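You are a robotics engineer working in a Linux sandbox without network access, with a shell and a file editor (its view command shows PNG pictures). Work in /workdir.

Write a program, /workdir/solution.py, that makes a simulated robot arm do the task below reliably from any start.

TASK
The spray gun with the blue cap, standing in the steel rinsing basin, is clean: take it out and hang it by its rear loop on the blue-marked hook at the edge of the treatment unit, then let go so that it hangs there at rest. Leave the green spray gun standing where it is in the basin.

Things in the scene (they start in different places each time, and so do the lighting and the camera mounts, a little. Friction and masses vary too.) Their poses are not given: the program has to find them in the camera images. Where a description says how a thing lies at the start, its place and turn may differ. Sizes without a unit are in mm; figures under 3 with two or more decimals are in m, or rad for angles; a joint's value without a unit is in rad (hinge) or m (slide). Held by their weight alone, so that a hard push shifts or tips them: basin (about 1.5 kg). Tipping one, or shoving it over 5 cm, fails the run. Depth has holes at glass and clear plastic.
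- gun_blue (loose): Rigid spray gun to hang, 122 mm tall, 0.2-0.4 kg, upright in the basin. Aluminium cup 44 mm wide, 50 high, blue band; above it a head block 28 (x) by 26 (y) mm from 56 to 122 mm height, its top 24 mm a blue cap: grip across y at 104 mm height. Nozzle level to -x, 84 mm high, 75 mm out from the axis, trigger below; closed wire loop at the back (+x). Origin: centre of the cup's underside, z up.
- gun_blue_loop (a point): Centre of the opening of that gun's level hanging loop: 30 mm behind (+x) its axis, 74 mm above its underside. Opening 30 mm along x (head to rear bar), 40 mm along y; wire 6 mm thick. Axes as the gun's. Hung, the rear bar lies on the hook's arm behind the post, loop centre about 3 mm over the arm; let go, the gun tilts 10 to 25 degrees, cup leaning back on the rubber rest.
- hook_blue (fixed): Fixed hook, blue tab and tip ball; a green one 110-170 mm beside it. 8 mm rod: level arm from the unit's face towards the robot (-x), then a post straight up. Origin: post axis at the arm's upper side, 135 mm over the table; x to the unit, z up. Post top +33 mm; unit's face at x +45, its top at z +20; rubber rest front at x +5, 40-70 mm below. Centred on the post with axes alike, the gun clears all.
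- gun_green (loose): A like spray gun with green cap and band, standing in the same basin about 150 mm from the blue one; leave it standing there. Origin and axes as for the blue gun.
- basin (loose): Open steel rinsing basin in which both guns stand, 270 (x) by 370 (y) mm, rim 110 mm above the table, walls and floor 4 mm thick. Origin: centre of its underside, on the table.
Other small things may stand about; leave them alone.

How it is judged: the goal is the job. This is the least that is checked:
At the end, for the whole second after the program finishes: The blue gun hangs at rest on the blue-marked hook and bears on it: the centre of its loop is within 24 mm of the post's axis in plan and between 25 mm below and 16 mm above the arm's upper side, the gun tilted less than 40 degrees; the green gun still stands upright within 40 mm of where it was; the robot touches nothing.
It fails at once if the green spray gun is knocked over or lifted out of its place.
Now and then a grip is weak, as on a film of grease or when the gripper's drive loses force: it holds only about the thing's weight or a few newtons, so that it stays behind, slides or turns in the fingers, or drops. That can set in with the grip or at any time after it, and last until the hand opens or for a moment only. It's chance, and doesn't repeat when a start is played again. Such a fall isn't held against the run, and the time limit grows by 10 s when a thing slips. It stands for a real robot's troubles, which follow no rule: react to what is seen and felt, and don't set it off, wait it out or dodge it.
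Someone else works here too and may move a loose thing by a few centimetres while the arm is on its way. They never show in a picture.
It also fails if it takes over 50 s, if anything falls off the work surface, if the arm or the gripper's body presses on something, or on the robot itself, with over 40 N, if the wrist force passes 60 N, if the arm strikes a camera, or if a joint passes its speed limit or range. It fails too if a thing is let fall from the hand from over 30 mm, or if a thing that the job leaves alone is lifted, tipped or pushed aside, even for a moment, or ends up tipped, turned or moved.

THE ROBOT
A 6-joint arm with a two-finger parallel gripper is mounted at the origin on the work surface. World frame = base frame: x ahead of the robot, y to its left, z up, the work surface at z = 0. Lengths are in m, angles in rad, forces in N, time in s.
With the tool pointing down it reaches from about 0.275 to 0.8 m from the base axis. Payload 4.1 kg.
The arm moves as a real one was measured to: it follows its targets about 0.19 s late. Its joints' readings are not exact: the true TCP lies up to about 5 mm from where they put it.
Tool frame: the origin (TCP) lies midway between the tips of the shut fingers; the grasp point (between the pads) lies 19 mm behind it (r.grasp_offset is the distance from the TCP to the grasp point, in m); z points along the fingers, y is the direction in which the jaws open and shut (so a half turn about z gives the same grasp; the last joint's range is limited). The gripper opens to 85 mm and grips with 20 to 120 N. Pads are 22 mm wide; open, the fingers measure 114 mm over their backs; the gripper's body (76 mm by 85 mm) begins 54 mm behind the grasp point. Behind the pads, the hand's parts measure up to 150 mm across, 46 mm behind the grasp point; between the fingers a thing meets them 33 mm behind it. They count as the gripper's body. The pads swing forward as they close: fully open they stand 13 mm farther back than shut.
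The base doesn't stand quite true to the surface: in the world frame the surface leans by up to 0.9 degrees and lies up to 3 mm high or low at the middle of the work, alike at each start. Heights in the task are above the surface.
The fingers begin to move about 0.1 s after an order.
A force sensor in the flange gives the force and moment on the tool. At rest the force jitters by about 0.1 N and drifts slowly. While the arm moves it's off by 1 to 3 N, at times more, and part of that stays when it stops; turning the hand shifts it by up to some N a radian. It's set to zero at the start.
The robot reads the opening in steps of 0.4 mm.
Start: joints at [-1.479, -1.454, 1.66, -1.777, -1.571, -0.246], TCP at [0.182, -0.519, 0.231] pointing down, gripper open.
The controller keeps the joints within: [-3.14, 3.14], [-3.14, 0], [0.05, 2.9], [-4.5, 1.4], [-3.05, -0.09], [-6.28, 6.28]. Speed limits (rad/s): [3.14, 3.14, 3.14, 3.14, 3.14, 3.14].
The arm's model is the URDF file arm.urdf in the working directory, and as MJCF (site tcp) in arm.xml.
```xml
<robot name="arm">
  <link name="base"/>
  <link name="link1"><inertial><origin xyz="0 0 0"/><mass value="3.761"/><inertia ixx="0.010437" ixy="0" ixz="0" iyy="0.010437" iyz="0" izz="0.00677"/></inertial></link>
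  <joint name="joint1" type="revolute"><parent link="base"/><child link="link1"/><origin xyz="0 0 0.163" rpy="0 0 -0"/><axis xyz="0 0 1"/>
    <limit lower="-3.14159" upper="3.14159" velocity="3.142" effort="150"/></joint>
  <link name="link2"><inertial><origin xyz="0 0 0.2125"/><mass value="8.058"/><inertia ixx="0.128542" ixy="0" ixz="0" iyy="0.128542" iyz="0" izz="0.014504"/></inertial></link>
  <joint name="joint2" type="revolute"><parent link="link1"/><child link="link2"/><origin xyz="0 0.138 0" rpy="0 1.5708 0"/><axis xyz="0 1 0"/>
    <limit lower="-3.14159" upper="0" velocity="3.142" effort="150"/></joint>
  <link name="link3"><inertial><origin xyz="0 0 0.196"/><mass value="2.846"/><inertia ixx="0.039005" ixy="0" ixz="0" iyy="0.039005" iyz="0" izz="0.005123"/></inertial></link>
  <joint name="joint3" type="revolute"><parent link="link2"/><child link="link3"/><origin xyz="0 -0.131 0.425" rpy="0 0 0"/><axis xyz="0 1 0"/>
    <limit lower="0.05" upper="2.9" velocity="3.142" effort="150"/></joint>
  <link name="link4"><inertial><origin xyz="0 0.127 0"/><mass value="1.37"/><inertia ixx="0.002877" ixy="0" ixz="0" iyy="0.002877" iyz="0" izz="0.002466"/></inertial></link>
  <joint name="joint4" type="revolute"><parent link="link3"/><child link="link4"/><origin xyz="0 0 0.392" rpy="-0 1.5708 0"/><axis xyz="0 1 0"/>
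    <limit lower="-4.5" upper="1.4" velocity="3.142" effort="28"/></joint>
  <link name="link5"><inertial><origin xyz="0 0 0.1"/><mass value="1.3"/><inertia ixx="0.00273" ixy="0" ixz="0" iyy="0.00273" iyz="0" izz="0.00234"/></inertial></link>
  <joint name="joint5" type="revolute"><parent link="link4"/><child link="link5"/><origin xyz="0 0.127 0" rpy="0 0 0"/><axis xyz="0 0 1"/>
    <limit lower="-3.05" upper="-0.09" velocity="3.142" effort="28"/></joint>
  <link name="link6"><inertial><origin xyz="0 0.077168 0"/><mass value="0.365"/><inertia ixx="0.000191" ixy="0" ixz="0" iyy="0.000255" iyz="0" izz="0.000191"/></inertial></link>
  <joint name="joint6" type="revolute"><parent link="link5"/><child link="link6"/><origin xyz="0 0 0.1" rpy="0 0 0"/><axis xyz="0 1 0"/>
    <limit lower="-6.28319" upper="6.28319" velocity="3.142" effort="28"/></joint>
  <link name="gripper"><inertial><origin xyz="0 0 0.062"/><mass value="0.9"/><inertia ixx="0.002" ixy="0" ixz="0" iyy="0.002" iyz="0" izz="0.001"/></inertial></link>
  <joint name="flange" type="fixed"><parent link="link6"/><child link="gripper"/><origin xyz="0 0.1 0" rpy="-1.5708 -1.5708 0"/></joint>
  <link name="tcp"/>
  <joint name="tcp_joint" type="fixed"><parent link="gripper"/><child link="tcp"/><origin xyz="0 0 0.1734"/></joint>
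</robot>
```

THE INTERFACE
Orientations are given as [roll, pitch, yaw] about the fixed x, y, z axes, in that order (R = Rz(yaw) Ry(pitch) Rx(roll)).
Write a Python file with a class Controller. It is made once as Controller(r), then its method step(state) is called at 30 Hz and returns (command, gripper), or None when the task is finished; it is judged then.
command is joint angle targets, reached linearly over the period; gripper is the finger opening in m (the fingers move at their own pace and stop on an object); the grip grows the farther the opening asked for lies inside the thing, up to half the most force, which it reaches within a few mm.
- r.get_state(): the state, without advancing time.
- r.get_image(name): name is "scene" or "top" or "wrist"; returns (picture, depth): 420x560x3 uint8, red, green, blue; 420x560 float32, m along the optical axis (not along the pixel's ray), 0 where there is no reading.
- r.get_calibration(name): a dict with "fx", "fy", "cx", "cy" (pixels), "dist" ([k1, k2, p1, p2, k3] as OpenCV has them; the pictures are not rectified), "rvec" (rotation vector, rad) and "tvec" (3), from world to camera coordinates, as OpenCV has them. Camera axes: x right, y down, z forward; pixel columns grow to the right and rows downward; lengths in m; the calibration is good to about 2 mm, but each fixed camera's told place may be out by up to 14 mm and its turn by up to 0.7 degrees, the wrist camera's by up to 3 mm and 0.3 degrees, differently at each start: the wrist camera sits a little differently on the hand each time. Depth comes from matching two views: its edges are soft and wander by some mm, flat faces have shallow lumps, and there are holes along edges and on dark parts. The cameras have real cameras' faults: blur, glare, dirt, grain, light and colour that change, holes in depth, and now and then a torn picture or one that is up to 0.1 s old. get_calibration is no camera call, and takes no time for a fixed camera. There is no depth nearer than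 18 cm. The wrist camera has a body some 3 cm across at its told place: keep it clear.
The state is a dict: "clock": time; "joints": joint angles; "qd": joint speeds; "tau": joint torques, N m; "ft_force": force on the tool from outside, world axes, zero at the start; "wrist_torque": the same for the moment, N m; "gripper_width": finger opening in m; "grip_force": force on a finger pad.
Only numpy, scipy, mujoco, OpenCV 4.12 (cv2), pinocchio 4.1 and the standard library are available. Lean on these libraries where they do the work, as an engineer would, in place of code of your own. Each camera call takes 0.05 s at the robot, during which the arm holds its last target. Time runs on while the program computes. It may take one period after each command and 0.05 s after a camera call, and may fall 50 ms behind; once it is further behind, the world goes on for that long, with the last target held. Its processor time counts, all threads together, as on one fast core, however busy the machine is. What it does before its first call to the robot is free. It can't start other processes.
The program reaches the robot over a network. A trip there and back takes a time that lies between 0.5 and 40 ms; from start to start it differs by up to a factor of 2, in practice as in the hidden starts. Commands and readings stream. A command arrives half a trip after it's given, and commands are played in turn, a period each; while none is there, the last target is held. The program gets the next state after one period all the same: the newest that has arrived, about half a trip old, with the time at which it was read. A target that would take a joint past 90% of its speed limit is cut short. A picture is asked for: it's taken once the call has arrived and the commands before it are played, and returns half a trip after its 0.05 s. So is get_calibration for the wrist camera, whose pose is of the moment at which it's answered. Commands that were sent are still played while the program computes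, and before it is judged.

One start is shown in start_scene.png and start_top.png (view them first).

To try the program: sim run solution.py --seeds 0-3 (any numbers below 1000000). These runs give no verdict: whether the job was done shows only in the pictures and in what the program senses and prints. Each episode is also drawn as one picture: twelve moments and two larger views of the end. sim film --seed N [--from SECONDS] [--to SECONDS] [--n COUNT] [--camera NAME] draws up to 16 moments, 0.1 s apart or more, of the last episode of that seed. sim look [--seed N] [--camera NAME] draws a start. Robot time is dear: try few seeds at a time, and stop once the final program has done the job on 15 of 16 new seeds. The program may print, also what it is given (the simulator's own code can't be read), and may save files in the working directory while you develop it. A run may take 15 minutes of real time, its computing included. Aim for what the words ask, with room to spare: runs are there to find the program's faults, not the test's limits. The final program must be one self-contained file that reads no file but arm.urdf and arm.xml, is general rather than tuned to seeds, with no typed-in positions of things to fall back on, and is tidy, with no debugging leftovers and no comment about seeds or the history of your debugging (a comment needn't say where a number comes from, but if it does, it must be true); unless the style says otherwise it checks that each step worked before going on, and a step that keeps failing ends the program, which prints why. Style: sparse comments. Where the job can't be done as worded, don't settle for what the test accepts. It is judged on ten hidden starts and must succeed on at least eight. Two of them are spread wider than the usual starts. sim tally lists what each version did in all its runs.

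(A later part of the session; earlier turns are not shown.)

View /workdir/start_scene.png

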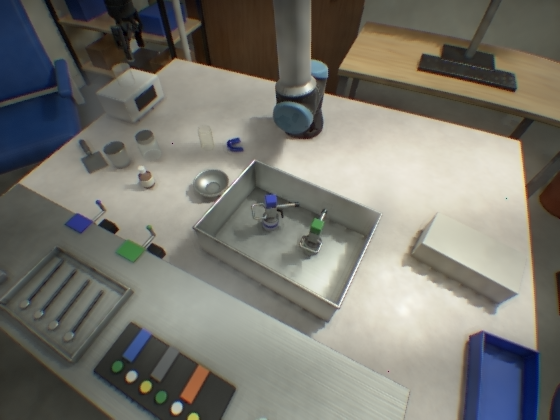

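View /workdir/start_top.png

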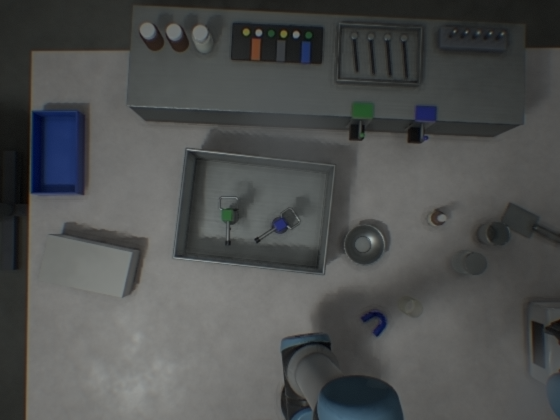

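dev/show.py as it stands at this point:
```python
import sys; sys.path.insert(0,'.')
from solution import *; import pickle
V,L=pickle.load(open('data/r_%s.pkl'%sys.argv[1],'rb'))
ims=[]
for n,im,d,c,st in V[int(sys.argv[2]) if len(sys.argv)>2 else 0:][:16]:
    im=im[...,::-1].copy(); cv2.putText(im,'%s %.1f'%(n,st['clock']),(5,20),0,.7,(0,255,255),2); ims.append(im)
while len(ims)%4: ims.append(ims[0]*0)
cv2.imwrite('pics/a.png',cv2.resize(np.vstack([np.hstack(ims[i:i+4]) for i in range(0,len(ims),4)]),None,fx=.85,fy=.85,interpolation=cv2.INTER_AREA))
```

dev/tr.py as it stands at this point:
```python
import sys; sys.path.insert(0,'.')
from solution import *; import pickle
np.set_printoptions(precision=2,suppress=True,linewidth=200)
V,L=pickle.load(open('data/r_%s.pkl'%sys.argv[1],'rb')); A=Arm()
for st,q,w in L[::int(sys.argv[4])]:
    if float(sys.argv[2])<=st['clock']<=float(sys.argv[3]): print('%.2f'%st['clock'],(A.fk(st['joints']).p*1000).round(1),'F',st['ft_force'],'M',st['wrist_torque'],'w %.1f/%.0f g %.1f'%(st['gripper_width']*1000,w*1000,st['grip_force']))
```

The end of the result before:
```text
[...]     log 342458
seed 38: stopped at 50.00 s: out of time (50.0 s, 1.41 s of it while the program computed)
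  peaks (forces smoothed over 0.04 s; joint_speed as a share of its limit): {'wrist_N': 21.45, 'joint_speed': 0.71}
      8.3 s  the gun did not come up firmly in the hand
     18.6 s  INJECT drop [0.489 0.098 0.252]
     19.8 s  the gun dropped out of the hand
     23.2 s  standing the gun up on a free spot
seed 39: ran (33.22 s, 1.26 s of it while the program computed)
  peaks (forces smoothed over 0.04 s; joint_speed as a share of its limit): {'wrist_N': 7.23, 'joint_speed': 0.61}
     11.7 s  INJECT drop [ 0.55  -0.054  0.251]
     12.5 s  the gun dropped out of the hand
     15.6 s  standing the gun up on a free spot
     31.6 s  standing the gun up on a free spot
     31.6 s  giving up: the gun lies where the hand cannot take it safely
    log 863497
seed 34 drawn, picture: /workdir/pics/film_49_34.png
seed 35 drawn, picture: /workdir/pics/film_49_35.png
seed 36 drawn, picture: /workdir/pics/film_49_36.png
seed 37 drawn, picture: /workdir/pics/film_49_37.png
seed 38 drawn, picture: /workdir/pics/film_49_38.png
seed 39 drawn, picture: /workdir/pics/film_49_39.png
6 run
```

```bash
cd /workdir; sim film --seed 36 --from 8.5 --to 11.7 --n 12 --camera wrist; python dev/show.py 760922 1; cp pics/a.png pics/b.png; python dev/show.py 331276 1;  python dev/tr.py 331276 6 9 2
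```

View /workdir/pics/film_49_36.png

View /workdir/pics/b.png

```text
picture: /workdir/pics/part_0_36.png
6.02 [481.9 263.3 141.1] F [1.83 0.17 0.42] M [0.02 0.01 0.03] w 51.9/52 g 0.0
6.08 [481.9 263.3 140.9] F [ 2.09 -0.03  0.95] M [ 0.01 -0.01  0.02] w 51.9/52 g 0.0
6.15 [482.  263.3 139.8] F [2.14 0.07 1.6 ] M [ 0.01 -0.    0.04] w 51.9/52 g 0.0
6.22 [481.9 263.3 137.2] F [2.22 0.49 0.29] M [0.01 0.01 0.05] w 51.9/52 g 0.0
6.28 [482.  263.3 133.4] F [2.24 0.47 0.75] M [ 0.   -0.    0.05] w 51.9/52 g 0.0
6.35 [482.  263.3 128.9] F [1.82 0.97 0.34] M [0.02 0.01 0.05] w 51.9/52 g 0.0
6.42 [482.  263.3 124. ] F [ 2.01 -0.02  0.57] M [0.01 0.01 0.04] w 51.9/52 g 0.0
6.48 [482.  263.3 118.9] F [1.13 0.64 0.98] M [ 0.   -0.02  0.03] w 51.9/52 g 0.0
6.55 [482.  263.3 113.6] F [1.29 0.8  0.96] M [ 0.01 -0.01  0.05] w 51.9/52 g 0.0
6.62 [481.9 263.3 108.4] F [ 1.78 -0.08  0.97] M [0.01 0.   0.03] w 51.9/52 g 0.0
6.68 [481.9 263.3 103.7] F [ 1.72  0.1  -0.02] M [0.03 0.02 0.03] w 51.9/52 g 0.0
6.75 [481.8 263.2 100.2] F [ 2.1   0.41 -0.45] M [0.02 0.01 0.02] w 51.9/52 g 0.0
6.82 [481.8 263.2  98.2] F [2.75 0.82 0.02] M [-0.    0.    0.06] w 51.9/52 g 0.0
6.88 [481.8 263.2  97.1] F [2.43 1.05 0.03] M [0.02 0.   0.05] w 51.9/52 g 0.0
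6.95 [481.8 263.3  96.6] F [2.1  0.44 0.55] M [ 0.02 -0.    0.04] w 51.9/52 g 0.0
7.02 [481.8 263.3  96.3] F [1.56 0.9  0.29] M [ 0.01 -0.01  0.04] w 51.9/52 g 0.0
7.08 [481.9 263.3  96.2] F [1.81 0.83 0.19] M [ 0.02 -0.    0.04] w 51.9/52 g 0.0
7.26 [481.9 263.3  96.1] F [ 1.77  0.63 -0.08] M [0.02 0.   0.04] w 51.9/0 g 0.0
7.33 [481.9 263.3  96.1] F [1.61 0.76 0.04] M [0.01 0.   0.03] w 51.9/0 g 0.0
7.39 [481.9 263.3  96.1] F [ 1.78  0.61 -0.17] M [0.03 0.   0.03] w 47.4/0 g 0.0
7.46 [481.9 263.3  96. ] F [1.48 0.69 0.22] M [ 0.02 -0.01  0.04] w 37.6/0 g 0.0
7.53 [481.9 263.3  96.1] F [1.52 0.72 0.41] M [-0.03  0.04  0.04] w 27.4/0 g 0.3
7.59 [482.  263.3  96.2] F [1.68 0.98 1.52] M [ 0.17 -0.11  0.02] w 25.2/0 g 59.6
7.66 [482.  263.3  96.2] F [1.56 0.82 1.61] M [ 0.18 -0.11  0.02] w 25.2/0 g 59.7
7.72 [482.  263.3  96.2] F [1.65 0.73 1.76] M [ 0.18 -0.11  0.03] w 25.2/0 g 59.7
7.90 [481.9 263.3  96.1] F [1.44 1.16 0.47] M [ 0.25 -0.03  0.03] w 25.9/0 g 7.2
7.97 [481.9 263.3  96.1] F [ 1.63  1.42 -0.16] M [ 0.26 -0.06  0.02] w 25.9/0 g 6.8
8.03 [481.9 263.3  96.2] F [ 1.52  1.16 -0.43] M [ 0.21 -0.04  0.03] w 25.9/0 g 6.7
8.10 [481.9 263.4  96.2] F [1.36 0.74 0.09] M [ 0.18 -0.02  0.02] w 25.9/0 g 6.8
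8.17 [481.9 263.4  96.2] F [1.24 0.78 0.02] M [0.17 0.   0.03] w 25.9/50 g 6.8
8.34 [481.9 263.4  96.2] F [1.37 0.76 0.  ] M [0.17 0.   0.04] w 25.9/50 g 6.8
8.41 [481.9 263.4  96.2] F [1.48 0.85 0.03] M [0.03 0.01 0.04] w 26.3/50 g 0.0
8.47 [481.9 263.3  96.1] F [ 1.32  0.67 -0.02] M [0.02 0.01 0.03] w 35.3/50 g 0.0
8.54 [481.9 263.3  96.1] F [1.45 0.67 0.07] M [0.01 0.01 0.03] w 45.5/50 g 0.0
8.61 [481.9 263.3  96.1] F [1.48 0.56 0.11] M [0.02 0.02 0.04] w 50.0/50 g 0.0
8.68 [481.9 263.3  96.1] F [1.48 0.65 0.02] M [0.02 0.   0.04] w 50.0/50 g 0.0
8.74 [481.9 263.3  96.1] F [ 1.24  0.56 -0.04] M [0.02 0.   0.04] w 50.0/50 g 0.0
8.81 [481.9 263.3  96.2] F [ 1.51  0.53 -0.2 ] M [0.03 0.01 0.03] w 50.0/50 g 0.0
8.88 [481.8 263.3  97.3] F [ 1.68  0.06 -0.66] M [0.02 0.01 0.04] w 50.0/50 g 0.0
8.94 [481.7 263.3 101.2] F [ 1.08  0.87 -1.31] M [0.02 0.02 0.03] w 50.0/50 g 0.0
```

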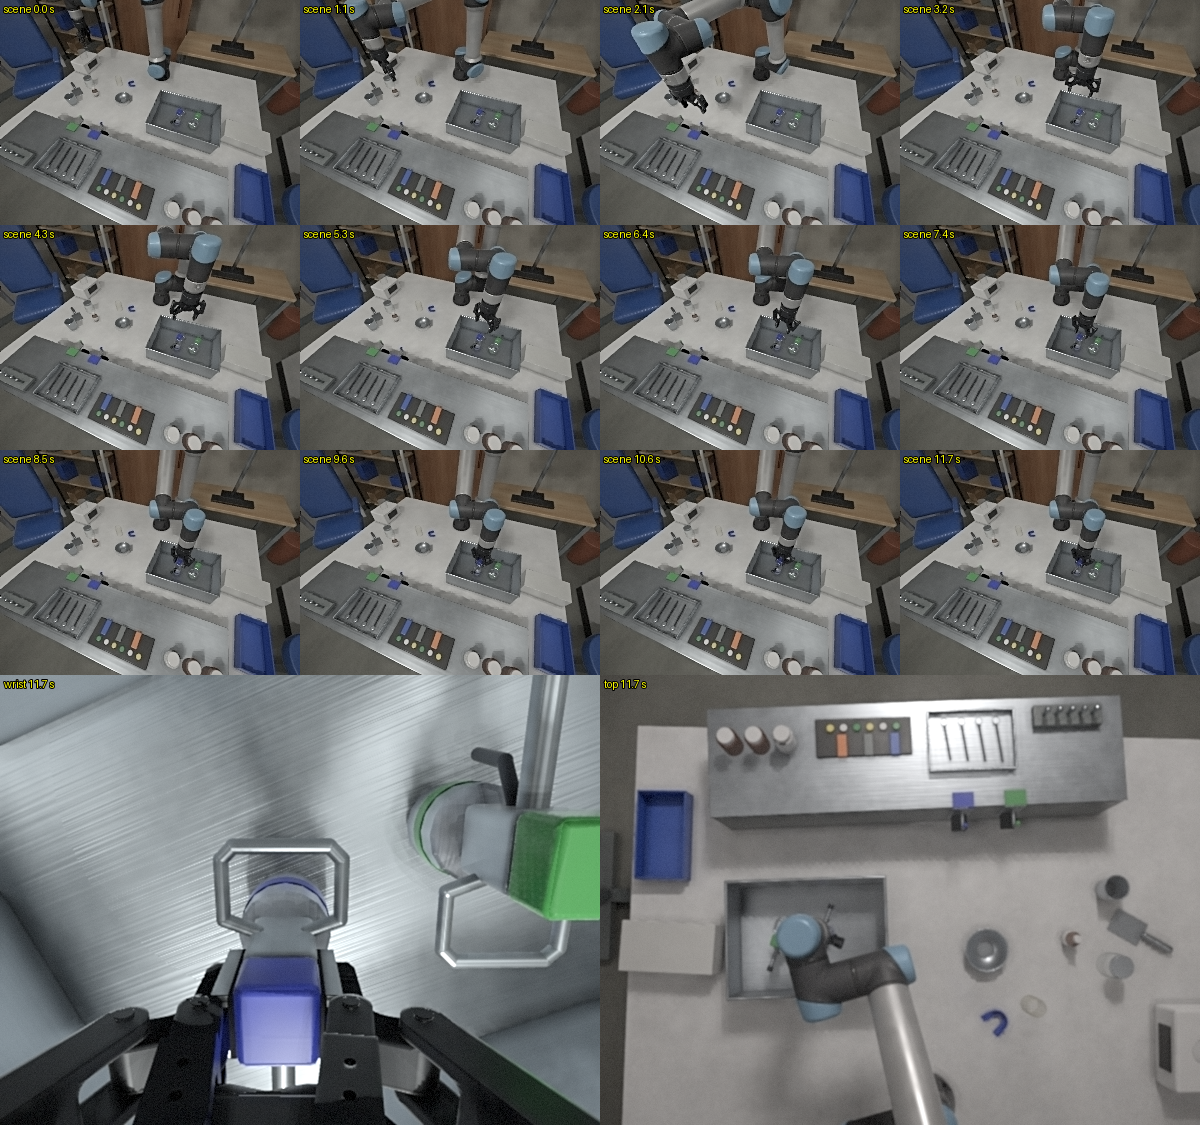

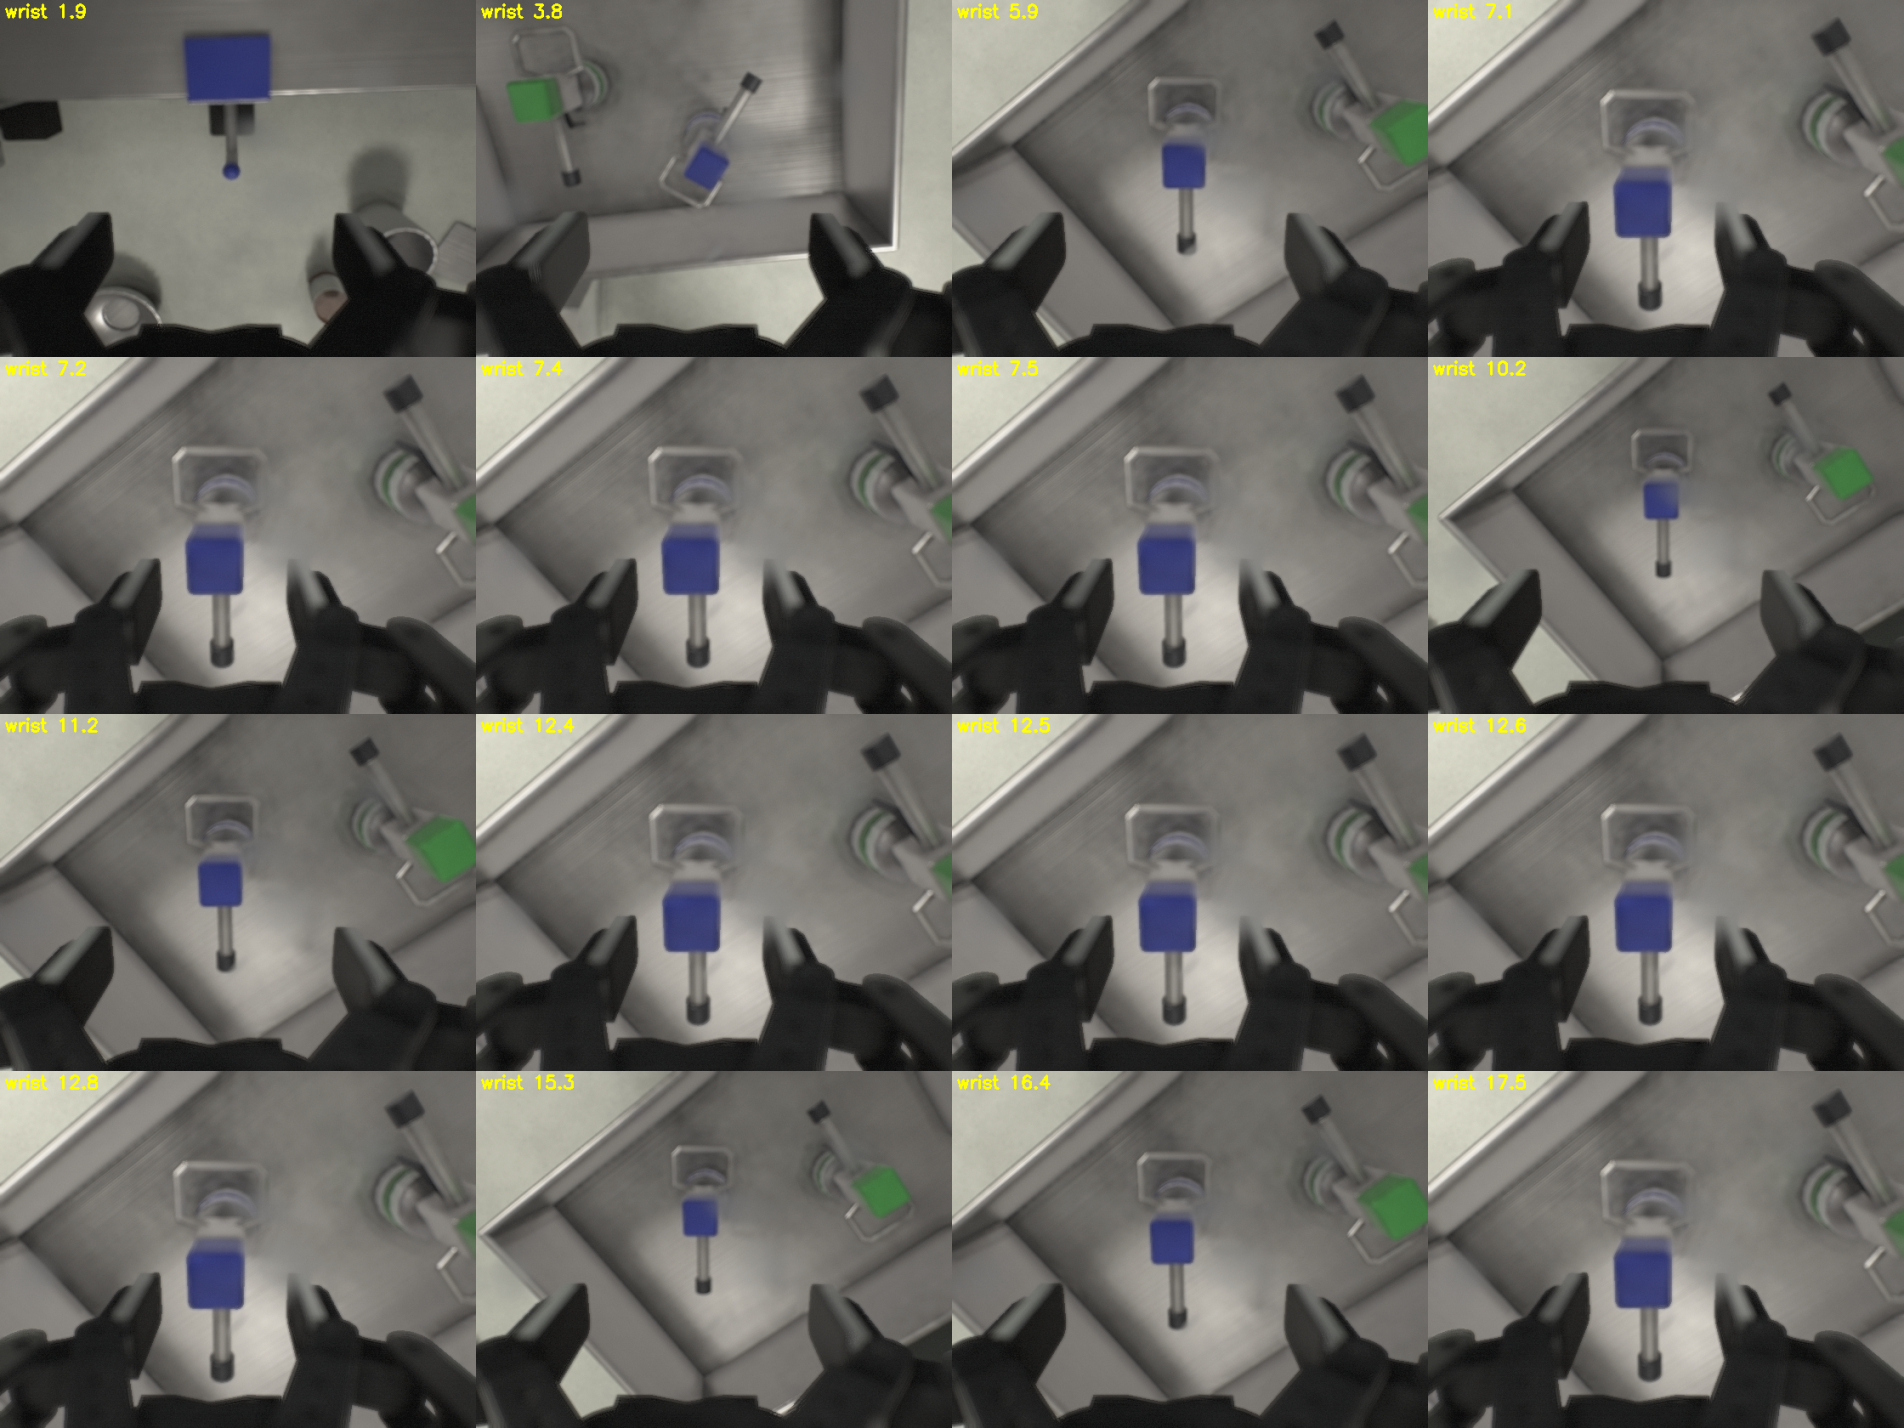

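View /workdir/pics/part_0_36.png

View /workdir/pics/film_49_35.png

View /workdir/pics/film_49_39.png

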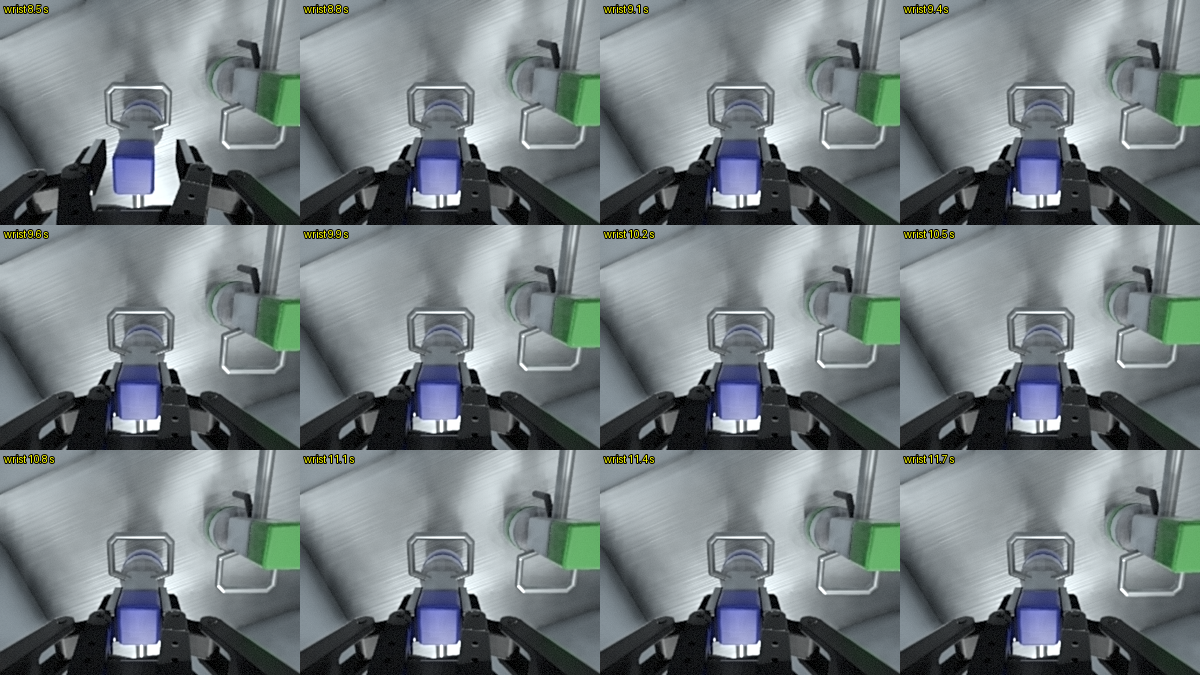

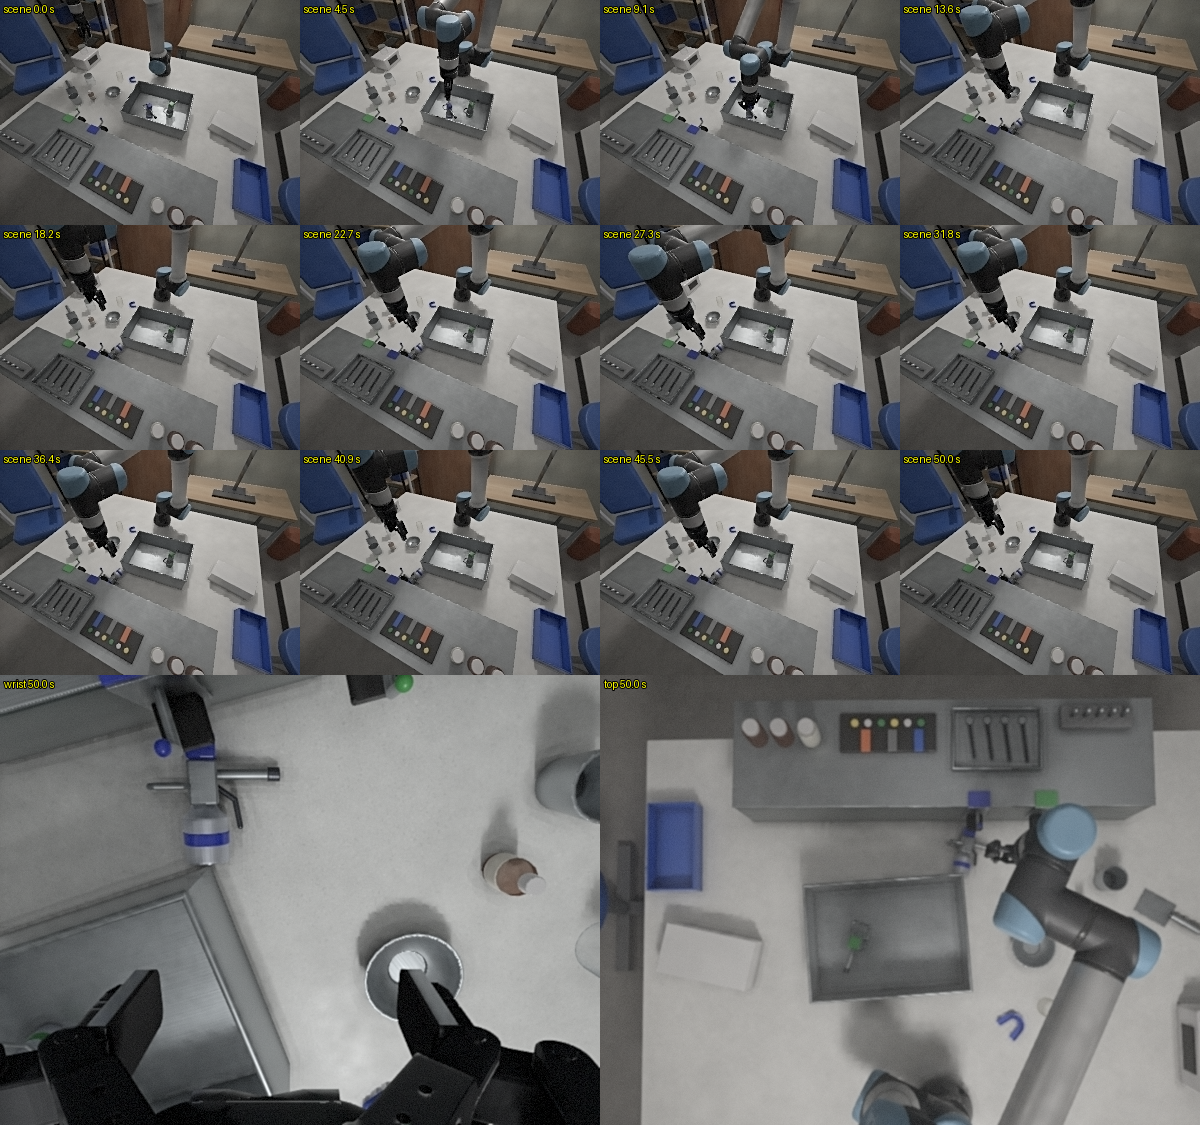

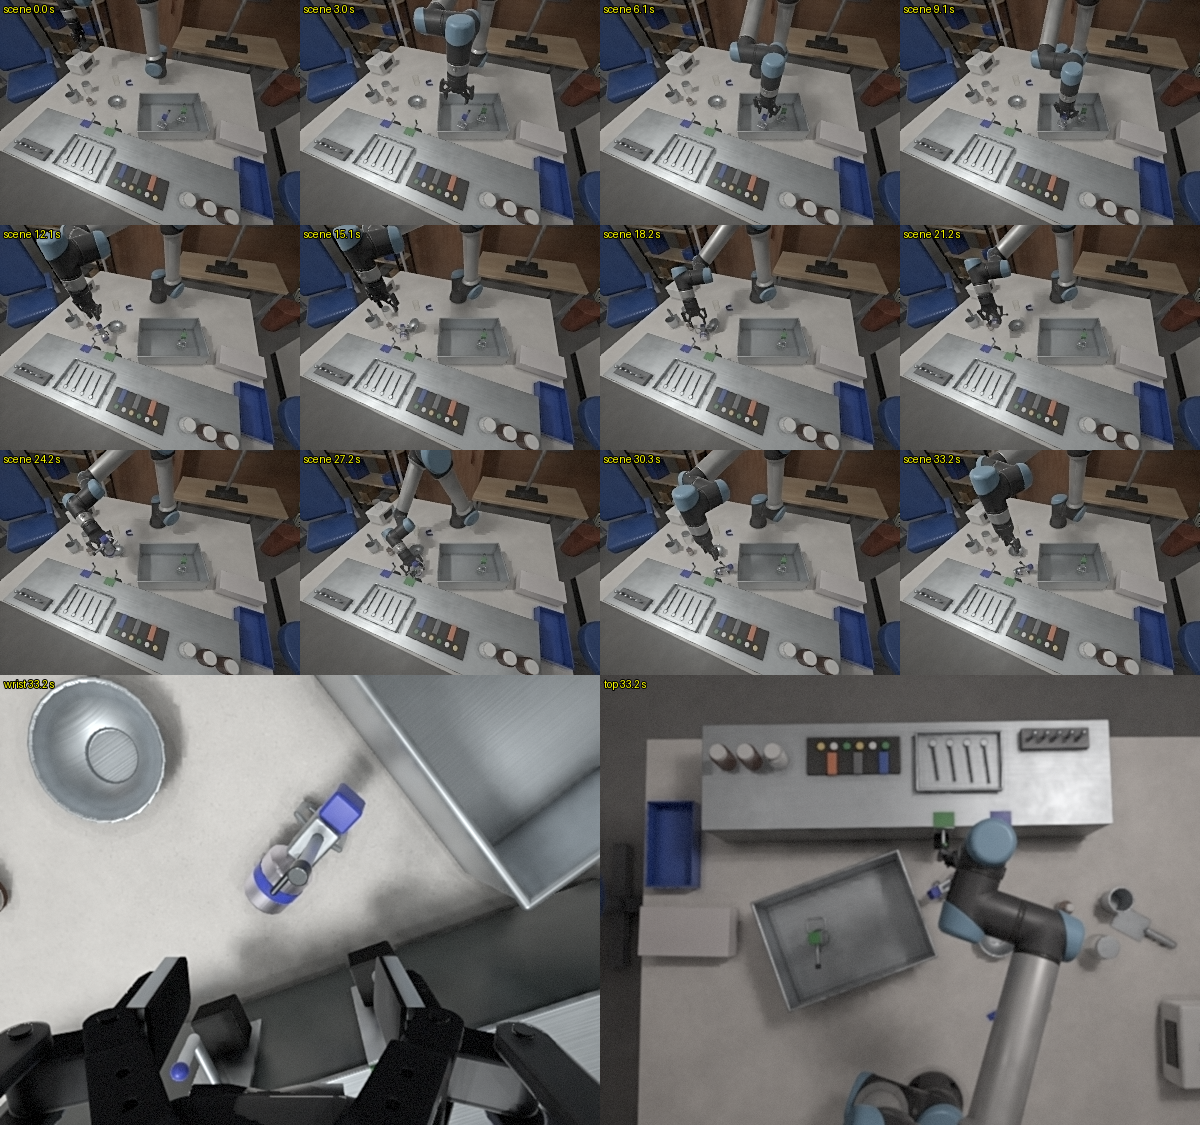

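```bash
cd /workdir; sim film --seed 39 --from 18.5 --to 29.5 --n 16 --camera wrist; python dev/tr.py 863497 25.5 29 3
```

View /workdir/pics/film_49_37.png

```text
picture: /workdir/pics/part_1_39.png
25.57 [579.4 -60.9  28.4] F [-1.19 -1.38 -4.89] M [-2.04  1.01  0.01] w 42.1/0 g 67.7
25.67 [579.4 -60.9  27.2] F [-1.62 -0.98 -4.66] M [-2.01  1.01 -0.  ] w 42.1/0 g 67.7
25.77 [579.4 -60.9  26.7] F [-0.87 -0.59 -4.83] M [-2.02  1.   -0.  ] w 42.1/0 g 67.7
25.87 [579.4 -60.9  26.6] F [-0.9  -0.9  -4.87] M [-2.01  1.01  0.  ] w 42.1/0 g 67.7
25.97 [579.4 -60.9  26.5] F [-1.2  -1.1  -4.74] M [-2.01  1.01 -0.  ] w 42.1/0 g 67.7
26.07 [579.4 -60.9  26.5] F [-0.94 -0.89 -4.77] M [-2.01  1.    0.01] w 42.1/0 g 67.7
26.17 [579.4 -60.9  26.3] F [-1.23 -1.18 -4.36] M [-2.    1.01  0.01] w 42.1/0 g 67.7
26.27 [579.4 -60.9  25.7] F [-0.81 -0.92 -4.76] M [-2.    1.01 -0.01] w 42.1/0 g 67.7
26.37 [579.4 -60.9  24.7] F [-1.35 -1.24 -4.17] M [-2.    1.    0.01] w 42.1/0 g 67.7
26.47 [579.4 -60.9  23.7] F [-1.27 -1.94 -4.27] M [-1.97  1.01  0.01] w 42.1/0 g 67.7
26.57 [579.4 -60.9  22.7] F [-1.83 -1.5  -2.31] M [-1.61  0.85  0.07] w 42.1/0 g 67.8
26.67 [579.8 -61.   22.2] F [-4.01 -1.83  7.19] M [ 0.6  -0.07  0.5 ] w 42.1/0 g 68.5
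26.77 [579.7 -61.   22.4] F [-0.78 -1.39  0.95] M [-0.71  0.19 -0.16] w 42.1/0 g 68.1
26.87 [579.6 -61.   22.5] F [-1.15 -1.43 -1.17] M [-1.22  0.49 -0.13] w 42.1/68 g 68.0
26.97 [579.5 -60.9  22.6] F [-1.32 -1.31 -1.6 ] M [-1.4   0.58 -0.11] w 42.1/68 g 67.9
27.07 [579.4 -60.9  22.6] F [-2.77 -0.92 -2.45] M [-1.51  0.91  0.2 ] w 55.3/68 g 0.7
27.17 [579.3 -60.9  22.5] F [-1.99 -1.48 -2.75] M [-1.54  0.81 -0.  ] w 67.7/68 g 0.7
27.27 [579.3 -60.9  22.5] F [-1.94 -1.2  -2.6 ] M [-1.5   0.81  0.05] w 68.1/68 g 0.6
27.37 [579.3 -60.9  22.5] F [-1.77 -1.38 -2.68] M [-1.5   0.83  0.04] w 68.1/68 g 0.6
27.47 [578.9 -61.5  22.9] F [-1.86 -0.68 -2.77] M [-1.52  0.87  0.09] w 68.1/68 g 0.7
27.57 [576.4 -66.   25.8] F [-2.04  0.69 -3.65] M [-1.53  0.86  0.12] w 68.1/68 g 0.7
27.67 [571.2 -76.8  32.6] F [-1.64 -0.17 -2.36] M [-1.48  0.85  0.15] w 68.1/68 g 0.6
27.77 [564.7 -90.3  41.1] F [-1.85 -1.16 -0.79] M [-1.39  0.77  0.08] w 68.1/68 g 0.4
27.87 [ 559.9 -100.1   47.6] F [-1.1  -1.12 -1.  ] M [-1.27  0.61  0.01] w 68.1/68 g 0.0
27.97 [ 557.4 -104.6   51. ] F [-1.73 -1.35 -1.33] M [-1.31  0.62  0.02] w 68.1/68 g 0.0
28.07 [ 556.2 -106.2   56.6] F [-2.32 -1.05 -1.34] M [-1.37  0.67  0.02] w 68.1/68 g 0.0
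28.17 [ 555.9 -106.9   70.8] F [-1.9  -1.02 -3.01] M [-1.39  0.68  0.03] w 68.1/68 g 0.0
28.27 [ 556.2 -107.5   96.3] F [-1.64 -0.76 -2.79] M [-1.36  0.64  0.02] w 68.1/68 g 0.0
28.37 [ 556.7 -108.1  129.5] F [-1.65 -1.02 -0.89] M [-1.22  0.6   0.  ] w 68.1/68 g 0.0
28.47 [ 556.9 -108.3  160.5] F [-2.14 -1.1   0.82] M [-1.13  0.54  0.01] w 68.1/68 g 0.0
28.57 [ 556.7 -108.   182.6] F [-2.62 -1.36 -0.16] M [-1.09  0.52  0.02] w 68.1/68 g 0.0
28.67 [ 556.3 -107.6  193.8] F [-1.99 -0.8  -2.1 ] M [-1.19  0.58  0.03] w 68.1/68 g 0.0
28.77 [ 556.1 -107.1  197.9] F [-2.29 -1.15 -1.65] M [-1.27  0.64  0.07] w 68.1/68 g 0.0
28.87 [ 556.5 -105.8  198.9] F [-3.68 -2.99 -0.96] M [-1.29  0.58  0.12] w 68.1/68 g 0.0
28.97 [ 557.7 -103.2  198.4] F [-3.23 -1.48 -1.84] M [-1.34  0.42  0.09] w 68.1/68 g 0.0
```

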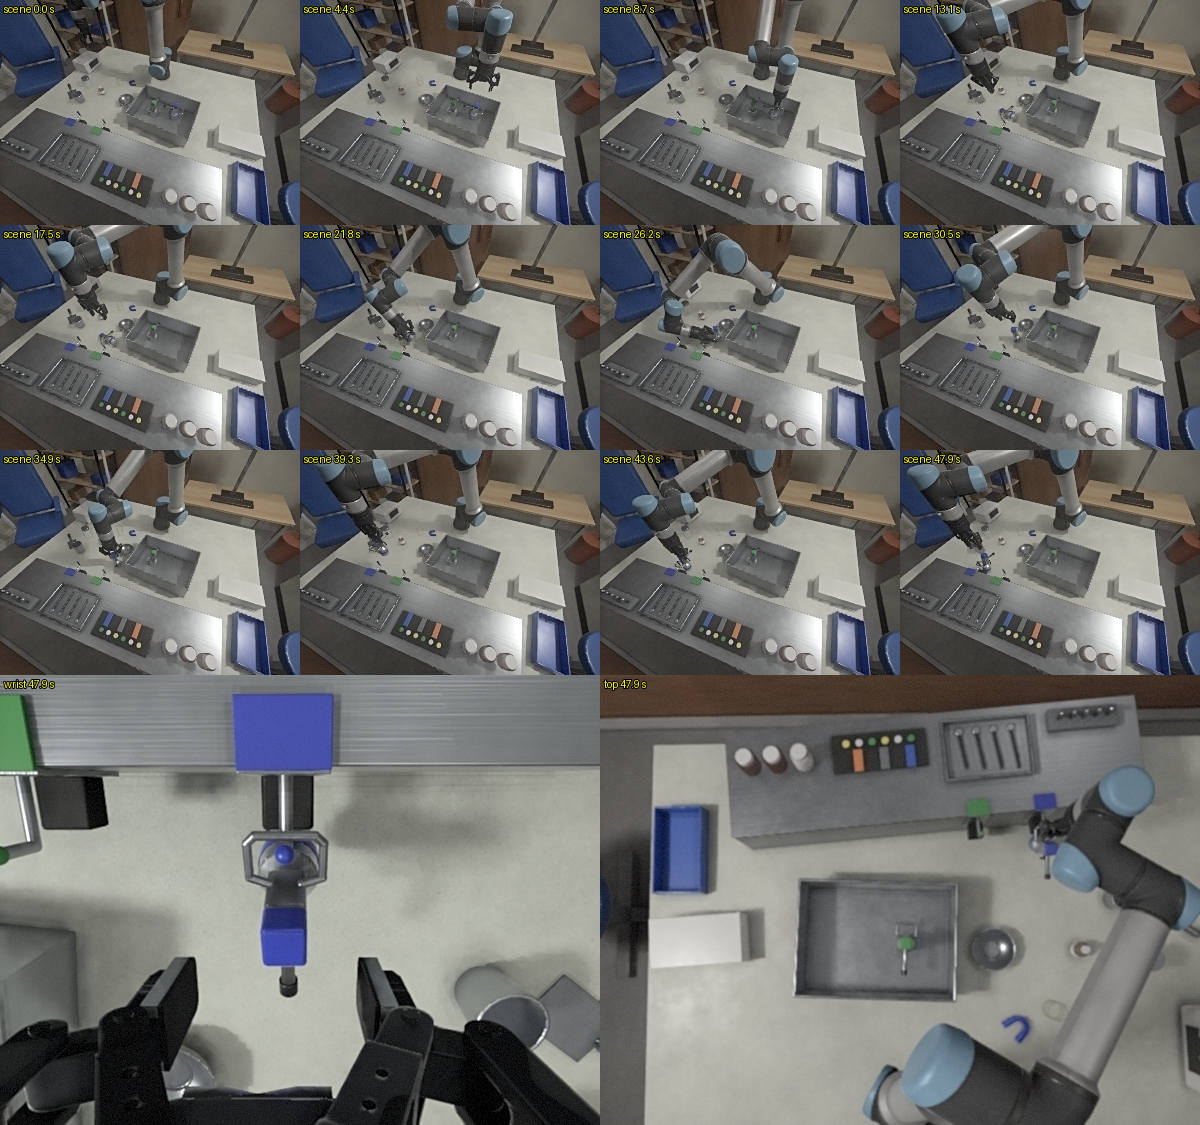

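View /workdir/pics/part_1_39.png

```bash
cd /workdir; python dev/tr.py 863497 18.6 21.5 3; python dev/tr.py 342458 21 23 3;  python dev/tr.py 342458 41.5 44.5 3
```

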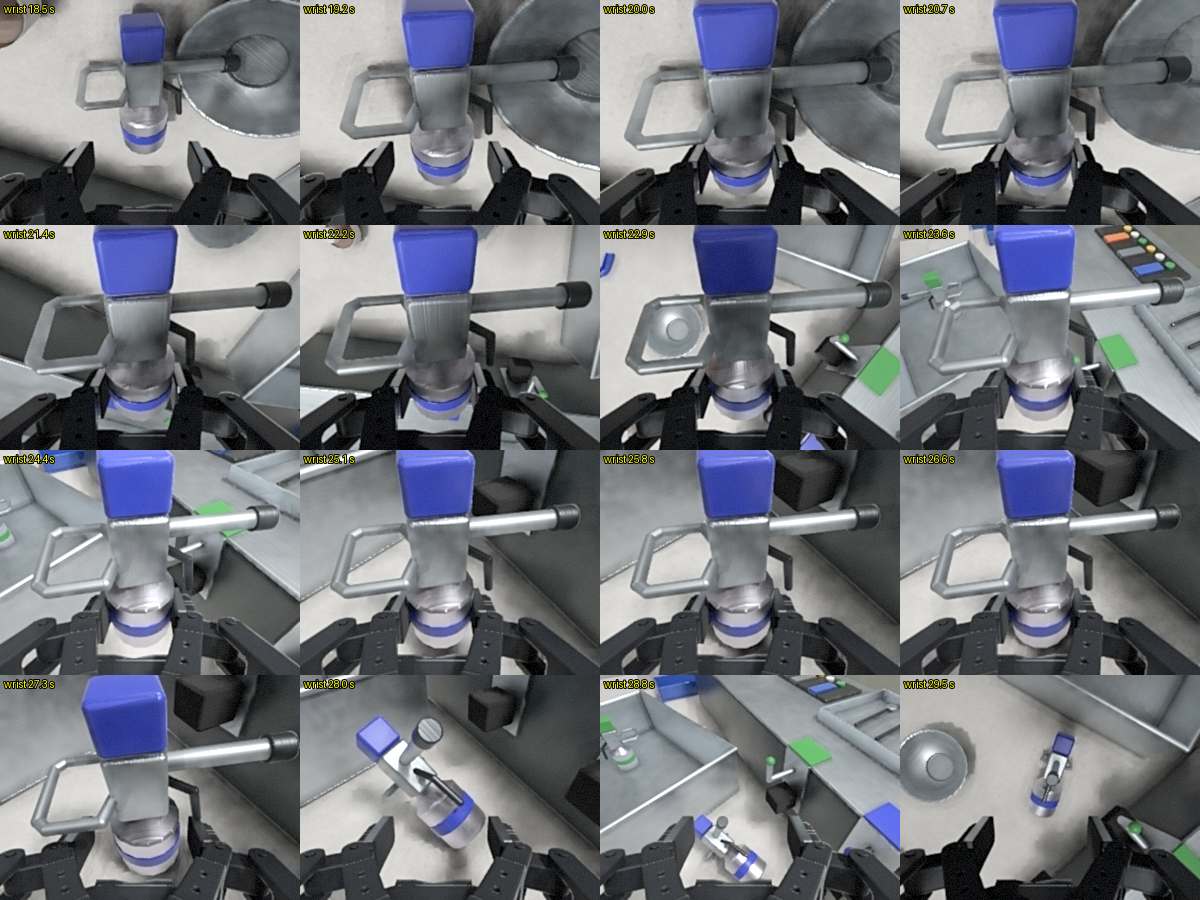

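```text
18.67 [ 518.3 -220.2   61. ] F [ 0.72 -1.52  1.96] M [-0.51  0.68  0.01] w 68.1/68 g 0.0
18.77 [ 521.  -218.2   54.9] F [-0.   -1.22 -0.4 ] M [-0.49  0.65  0.01] w 68.1/68 g 0.0
18.87 [ 523.9 -216.    48.4] F [ 0.77 -0.88  0.1 ] M [-0.49  0.64  0.02] w 68.1/68 g 0.0
18.97 [ 527.  -213.8   41.7] F [-0.13 -0.67  0.49] M [-0.49  0.67  0.02] w 68.1/68 g 0.0
19.07 [ 530.1 -211.5   34.9] F [ 0.81 -1.28  0.52] M [-0.49  0.65  0.02] w 68.1/68 g 0.0
19.17 [ 533.2 -209.2   28.2] F [ 0.75 -1.14  0.38] M [-0.49  0.65  0.01] w 68.1/68 g 0.0
19.27 [ 535.8 -207.2   22.3] F [ 0.3  -0.4   0.57] M [-0.5   0.66  0.02] w 68.1/68 g 0.0
19.37 [ 537.6 -205.8   18.6] F [ 0.53 -1.27  1.4 ] M [-0.51  0.66  0.03] w 68.1/68 g 0.0
19.47 [ 538.4 -205.2   16.8] F [ 0.07 -1.67  0.75] M [-0.51  0.67  0.02] w 68.1/68 g 0.0
19.57 [ 538.7 -205.    16.1] F [-0.22 -1.4   0.76] M [-0.5   0.66  0.01] w 68.1/68 g 0.0
19.67 [ 538.8 -205.    15.9] F [ 0.25 -1.47  1.23] M [-0.49  0.66  0.02] w 68.1/68 g 0.0
19.77 [ 538.9 -204.9   15.8] F [ 0.41 -1.54  1.12] M [-0.51  0.66  0.03] w 68.1/0 g 0.0
19.87 [ 538.9 -204.9   15.8] F [ 0.49 -1.57  0.78] M [-0.49  0.66  0.02] w 64.7/0 g 0.0
19.97 [ 538.9 -204.9   15.8] F [ 0.25 -1.52  1.12] M [-0.51  0.66  0.01] w 50.0/0 g 0.0
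20.07 [ 539.1 -205.    16.1] F [ 0.15 -1.22  4.23] M [-0.19  0.32  0.04] w 42.1/0 g 61.7
20.17 [ 539.1 -205.    16.1] F [ 0.47 -1.29  4.1 ] M [-0.21  0.29  0.04] w 42.1/0 g 61.7
20.27 [ 539.1 -205.    16.1] F [ 0.49 -1.2   4.06] M [-0.21  0.31  0.03] w 42.1/0 g 61.7
20.37 [ 539.  -205.    16.2] F [ 1.34 -1.53  0.56] M [-0.54  0.47 -0.06] w 42.1/0 g 61.4
20.47 [ 538.6 -204.8   17.9] F [ 0.22 -1.21 -3.46] M [-0.71  1.02  0.04] w 42.1/0 g 61.0
20.57 [ 538.7 -204.8   22.3] F [ 0.58 -1.35 -2.94] M [-0.65  0.96  0.04] w 42.1/0 g 61.1
20.67 [ 538.7 -204.8   25.5] F [ 1.   -1.28 -2.4 ] M [-0.65  0.98  0.04] w 42.1/0 g 61.1
20.77 [ 538.6 -204.7   28.9] F [ 0.07 -1.34 -3.48] M [-0.72  1.05  0.05] w 42.1/0 g 61.1
20.87 [ 538.5 -204.7   38.5] F [-0.39 -0.68 -4.53] M [-0.71  1.09  0.02] w 42.1/0 g 61.1
20.97 [ 538.7 -205.    58.1] F [ 1.75 -0.55 -5.47] M [-0.79  1.08  0.02] w 42.1/0 g 61.1
21.07 [ 539.3 -205.6   89. ] F [ 0.22 -0.02 -5.14] M [-0.79  1.07  0.02] w 42.1/0 g 61.1
21.17 [ 540.1 -206.4  129.5] F [-0.17 -1.25 -3.59] M [-0.74  0.98  0.02] w 42.1/0 g 61.1
21.27 [ 540.5 -206.9  171.5] F [-0.   -1.05 -2.29] M [-0.7   0.88  0.01] w 42.1/0 g 61.1
21.37 [ 540.3 -206.6  207. ] F [-0.61 -2.69 -1.94] M [-0.65  0.85  0.01] w 42.1/0 g 61.1
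21.47 [ 539.8 -206.   232.4] F [-0.01 -0.43 -1.75] M [-0.64  0.86  0.01] w 42.1/0 g 61.1
21.00 [ 556.1 -124.8   15.9] F [1.26 1.06 4.31] M [-0.36 -0.05 -0.11] w 42.1/0 g 61.4
21.10 [ 556.1 -124.8   15.9] F [1.44 1.16 4.21] M [-0.36 -0.05 -0.1 ] w 42.1/0 g 61.4
21.20 [ 556.1 -124.8   16. ] F [1.54 1.19 0.98] M [-0.76 -0.05 -0.11] w 42.1/0 g 61.2
21.30 [ 555.7 -124.7   17.6] F [ 1.26  1.15 -1.88] M [-1.11  0.09 -0.05] w 42.1/0 g 60.9
21.40 [ 555.8 -124.7   22. ] F [ 0.6   1.31 -1.78] M [-1.04  0.08 -0.05] w 42.1/0 g 60.9
21.50 [ 555.9 -124.8   25.3] F [ 0.79  1.82 -1.56] M [-1.06  0.09 -0.05] w 42.1/0 g 60.9
21.60 [ 555.7 -124.7   28.4] F [ 0.31  1.19 -2.48] M [-1.13  0.09 -0.05] w 42.1/0 g 60.9
21.70 [ 555.6 -124.6   37.5] F [ 0.52  1.04 -4.02] M [-1.18  0.09 -0.03] w 42.1/0 g 60.9
21.80 [ 555.8 -124.8   56.2] F [ 1.33  0.26 -3.12] M [-1.21  0.09 -0.04] w 42.1/0 g 60.9
21.90 [ 556.3 -125.2   86.2] F [ 1.15  2.42 -2.22] M [-1.18  0.09 -0.06] w 42.1/0 g 60.9
22.00 [ 557.1 -125.8  126.2] F [ 0.83  1.25 -2.87] M [-1.11  0.05 -0.05] w 42.1/0 g 60.9
22.10 [ 557.6 -126.2  168.4] F [ 1.1   1.21 -0.69] M [-1.01  0.07 -0.05] w 42.1/0 g 60.9
22.20 [ 557.5 -126.   204.6] F [ 1.79  1.66 -0.25] M [-0.97  0.05 -0.07] w 42.1/0 g 60.9
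22.30 [ 557.  -125.6  230.7] F [ 2.41  1.28 -0.3 ] M [-0.94  0.06 -0.04] w 42.1/0 g 60.9
22.40 [ 556.5 -125.3  245.6] F [1.16 1.53 0.24] M [-0.94  0.09 -0.05] w 42.1/0 g 60.9
22.50 [ 556.1 -125.   251.7] F [ 1.06  1.28 -1.42] M [-1.05  0.06 -0.06] w 42.1/0 g 60.9
22.60 [ 555.7 -124.9  253.8] F [ 1.04  1.2  -1.99] M [-1.08  0.06 -0.08] w 42.1/0 g 60.9
22.70 [ 555.  -124.7  254.5] F [ 0.79  1.59 -2.67] M [-0.99  0.1  -0.06] w 42.1/0 g 60.2
22.80 [ 553.7 -124.2  254.5] F [ 2.15  1.66 -1.57] M [-0.93  0.14 -0.09] w 41.7/0 g 68.3
22.90 [ 551.8 -123.3  254.2] F [ 1.41  0.73 -1.89] M [-0.73  0.23 -0.05] w 41.7/0 g 68.3
23.00 [ 549.4 -122.1  253.9] F [ 1.7   1.97 -1.5 ] M [-0.45  0.25 -0.09] w 41.7/0 g 68.3
41.58 [ 637.9 -234.2  195.5] F [ 1.89 -5.12 -2.39] M [-0.04 -0.    0.05] w 25.6/0 g 50.3
41.68 [ 637.9 -234.1  189.3] F [ 2.36 -4.66 -2.17] M [-0.04 -0.01  0.05] w 25.6/0 g 50.3
41.78 [ 637.9 -234.1  182.7] F [ 2.32 -5.03 -2.39] M [-0.04  0.01  0.06] w 25.6/0 g 50.3
41.88 [ 637.9 -234.1  176. ] F [ 2.   -5.91 -2.85] M [-0.05 -0.    0.04] w 25.6/0 g 50.3
41.98 [ 637.9 -234.1  169.6] F [ 2.49 -5.08 -2.03] M [-0.06  0.01  0.07] w 25.6/0 g 50.3
42.08 [ 637.8 -234.   164.9] F [ 2.14 -5.02 -3.05] M [-0.04 -0.    0.04] w 25.6/0 g 50.3
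42.18 [ 637.8 -234.   162.4] F [ 1.92 -5.22 -2.36] M [-0.06  0.01  0.05] w 25.6/0 g 50.3
42.28 [ 637.8 -234.   161.4] F [ 2.55 -4.7  -2.57] M [-0.04  0.    0.06] w 25.6/0 g 50.3
42.38 [ 637.8 -234.   161.1] F [ 2.66 -4.87 -2.18] M [-0.05 -0.01  0.07] w 25.6/0 g 50.3
42.48 [ 637.8 -234.   161. ] F [ 2.82 -4.78 -2.19] M [-0.07 -0.01  0.07] w 25.6/0 g 50.3
42.58 [ 637.8 -234.   160.9] F [ 2.49 -4.67 -2.23] M [-0.05 -0.01  0.07] w 25.6/0 g 50.3
42.68 [ 637.8 -234.   160.8] F [ 2.75 -4.74 -2.12] M [-0.05 -0.01  0.06] w 25.6/0 g 50.3
42.78 [ 637.8 -234.   160.2] F [ 1.93 -4.42 -2.3 ] M [-0.04  0.    0.05] w 25.6/0 g 50.3
42.88 [ 637.8 -234.   159.3] F [ 1.87 -5.03 -2.09] M [-0.05  0.01  0.04] w 25.6/0 g 50.3
42.98 [ 637.8 -234.   158.2] F [ 1.58 -4.92 -2.63] M [-0.03  0.01  0.05] w 25.6/0 g 50.3
43.08 [ 637.8 -234.   157.1] F [ 2.09 -5.05 -2.77] M [-0.05 -0.    0.05] w 25.6/0 g 50.3
43.18 [ 637.8 -234.   156. ] F [ 2.5  -4.59 -2.71] M [-0.03 -0.    0.06] w 25.6/0 g 50.3
43.28 [ 637.8 -234.   155. ] F [ 2.13 -4.7  -2.61] M [-0.04  0.03  0.06] w 25.6/0 g 50.3
43.38 [ 637.8 -234.   154. ] F [ 1.98 -4.36 -1.61] M [-0.02  0.01  0.06] w 25.6/0 g 50.4
43.48 [ 637.8 -234.   152.9] F [ 1.99 -4.67 -1.27] M [-0.04  0.    0.05] w 25.6/0 g 50.4
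43.58 [ 637.9 -234.   151.8] F [ 2.23 -4.74 -1.46] M [-0.05 -0.    0.06] w 25.6/0 g 50.3
43.68 [ 637.8 -234.   150.8] F [ 2.64 -4.77 -0.9 ] M [-0.05 -0.    0.07] w 25.6/0 g 50.1
43.78 [ 637.8 -234.   150.3] F [ 2.02 -5.16 -0.68] M [-0.05  0.    0.05] w 25.6/0 g 50.0
43.88 [ 637.8 -234.   150.2] F [ 2.23 -5.18 -0.93] M [-0.05  0.01  0.07] w 25.6/0 g 50.0
44.26 [ 637.9 -234.   150.1] F [ 2.12 -5.23 -0.62] M [-0.06  0.02  0.06] w 25.6/60 g 50.0
44.36 [ 637.9 -234.   150.1] F [ 2.2  -5.02 -0.82] M [-0.05  0.    0.06] w 25.6/60 g 50.0
44.46 [ 637.9 -234.1  150.2] F [ 2.4  -5.06  0.14] M [-0.05  0.    0.06] w 37.6/60 g 0.0
```

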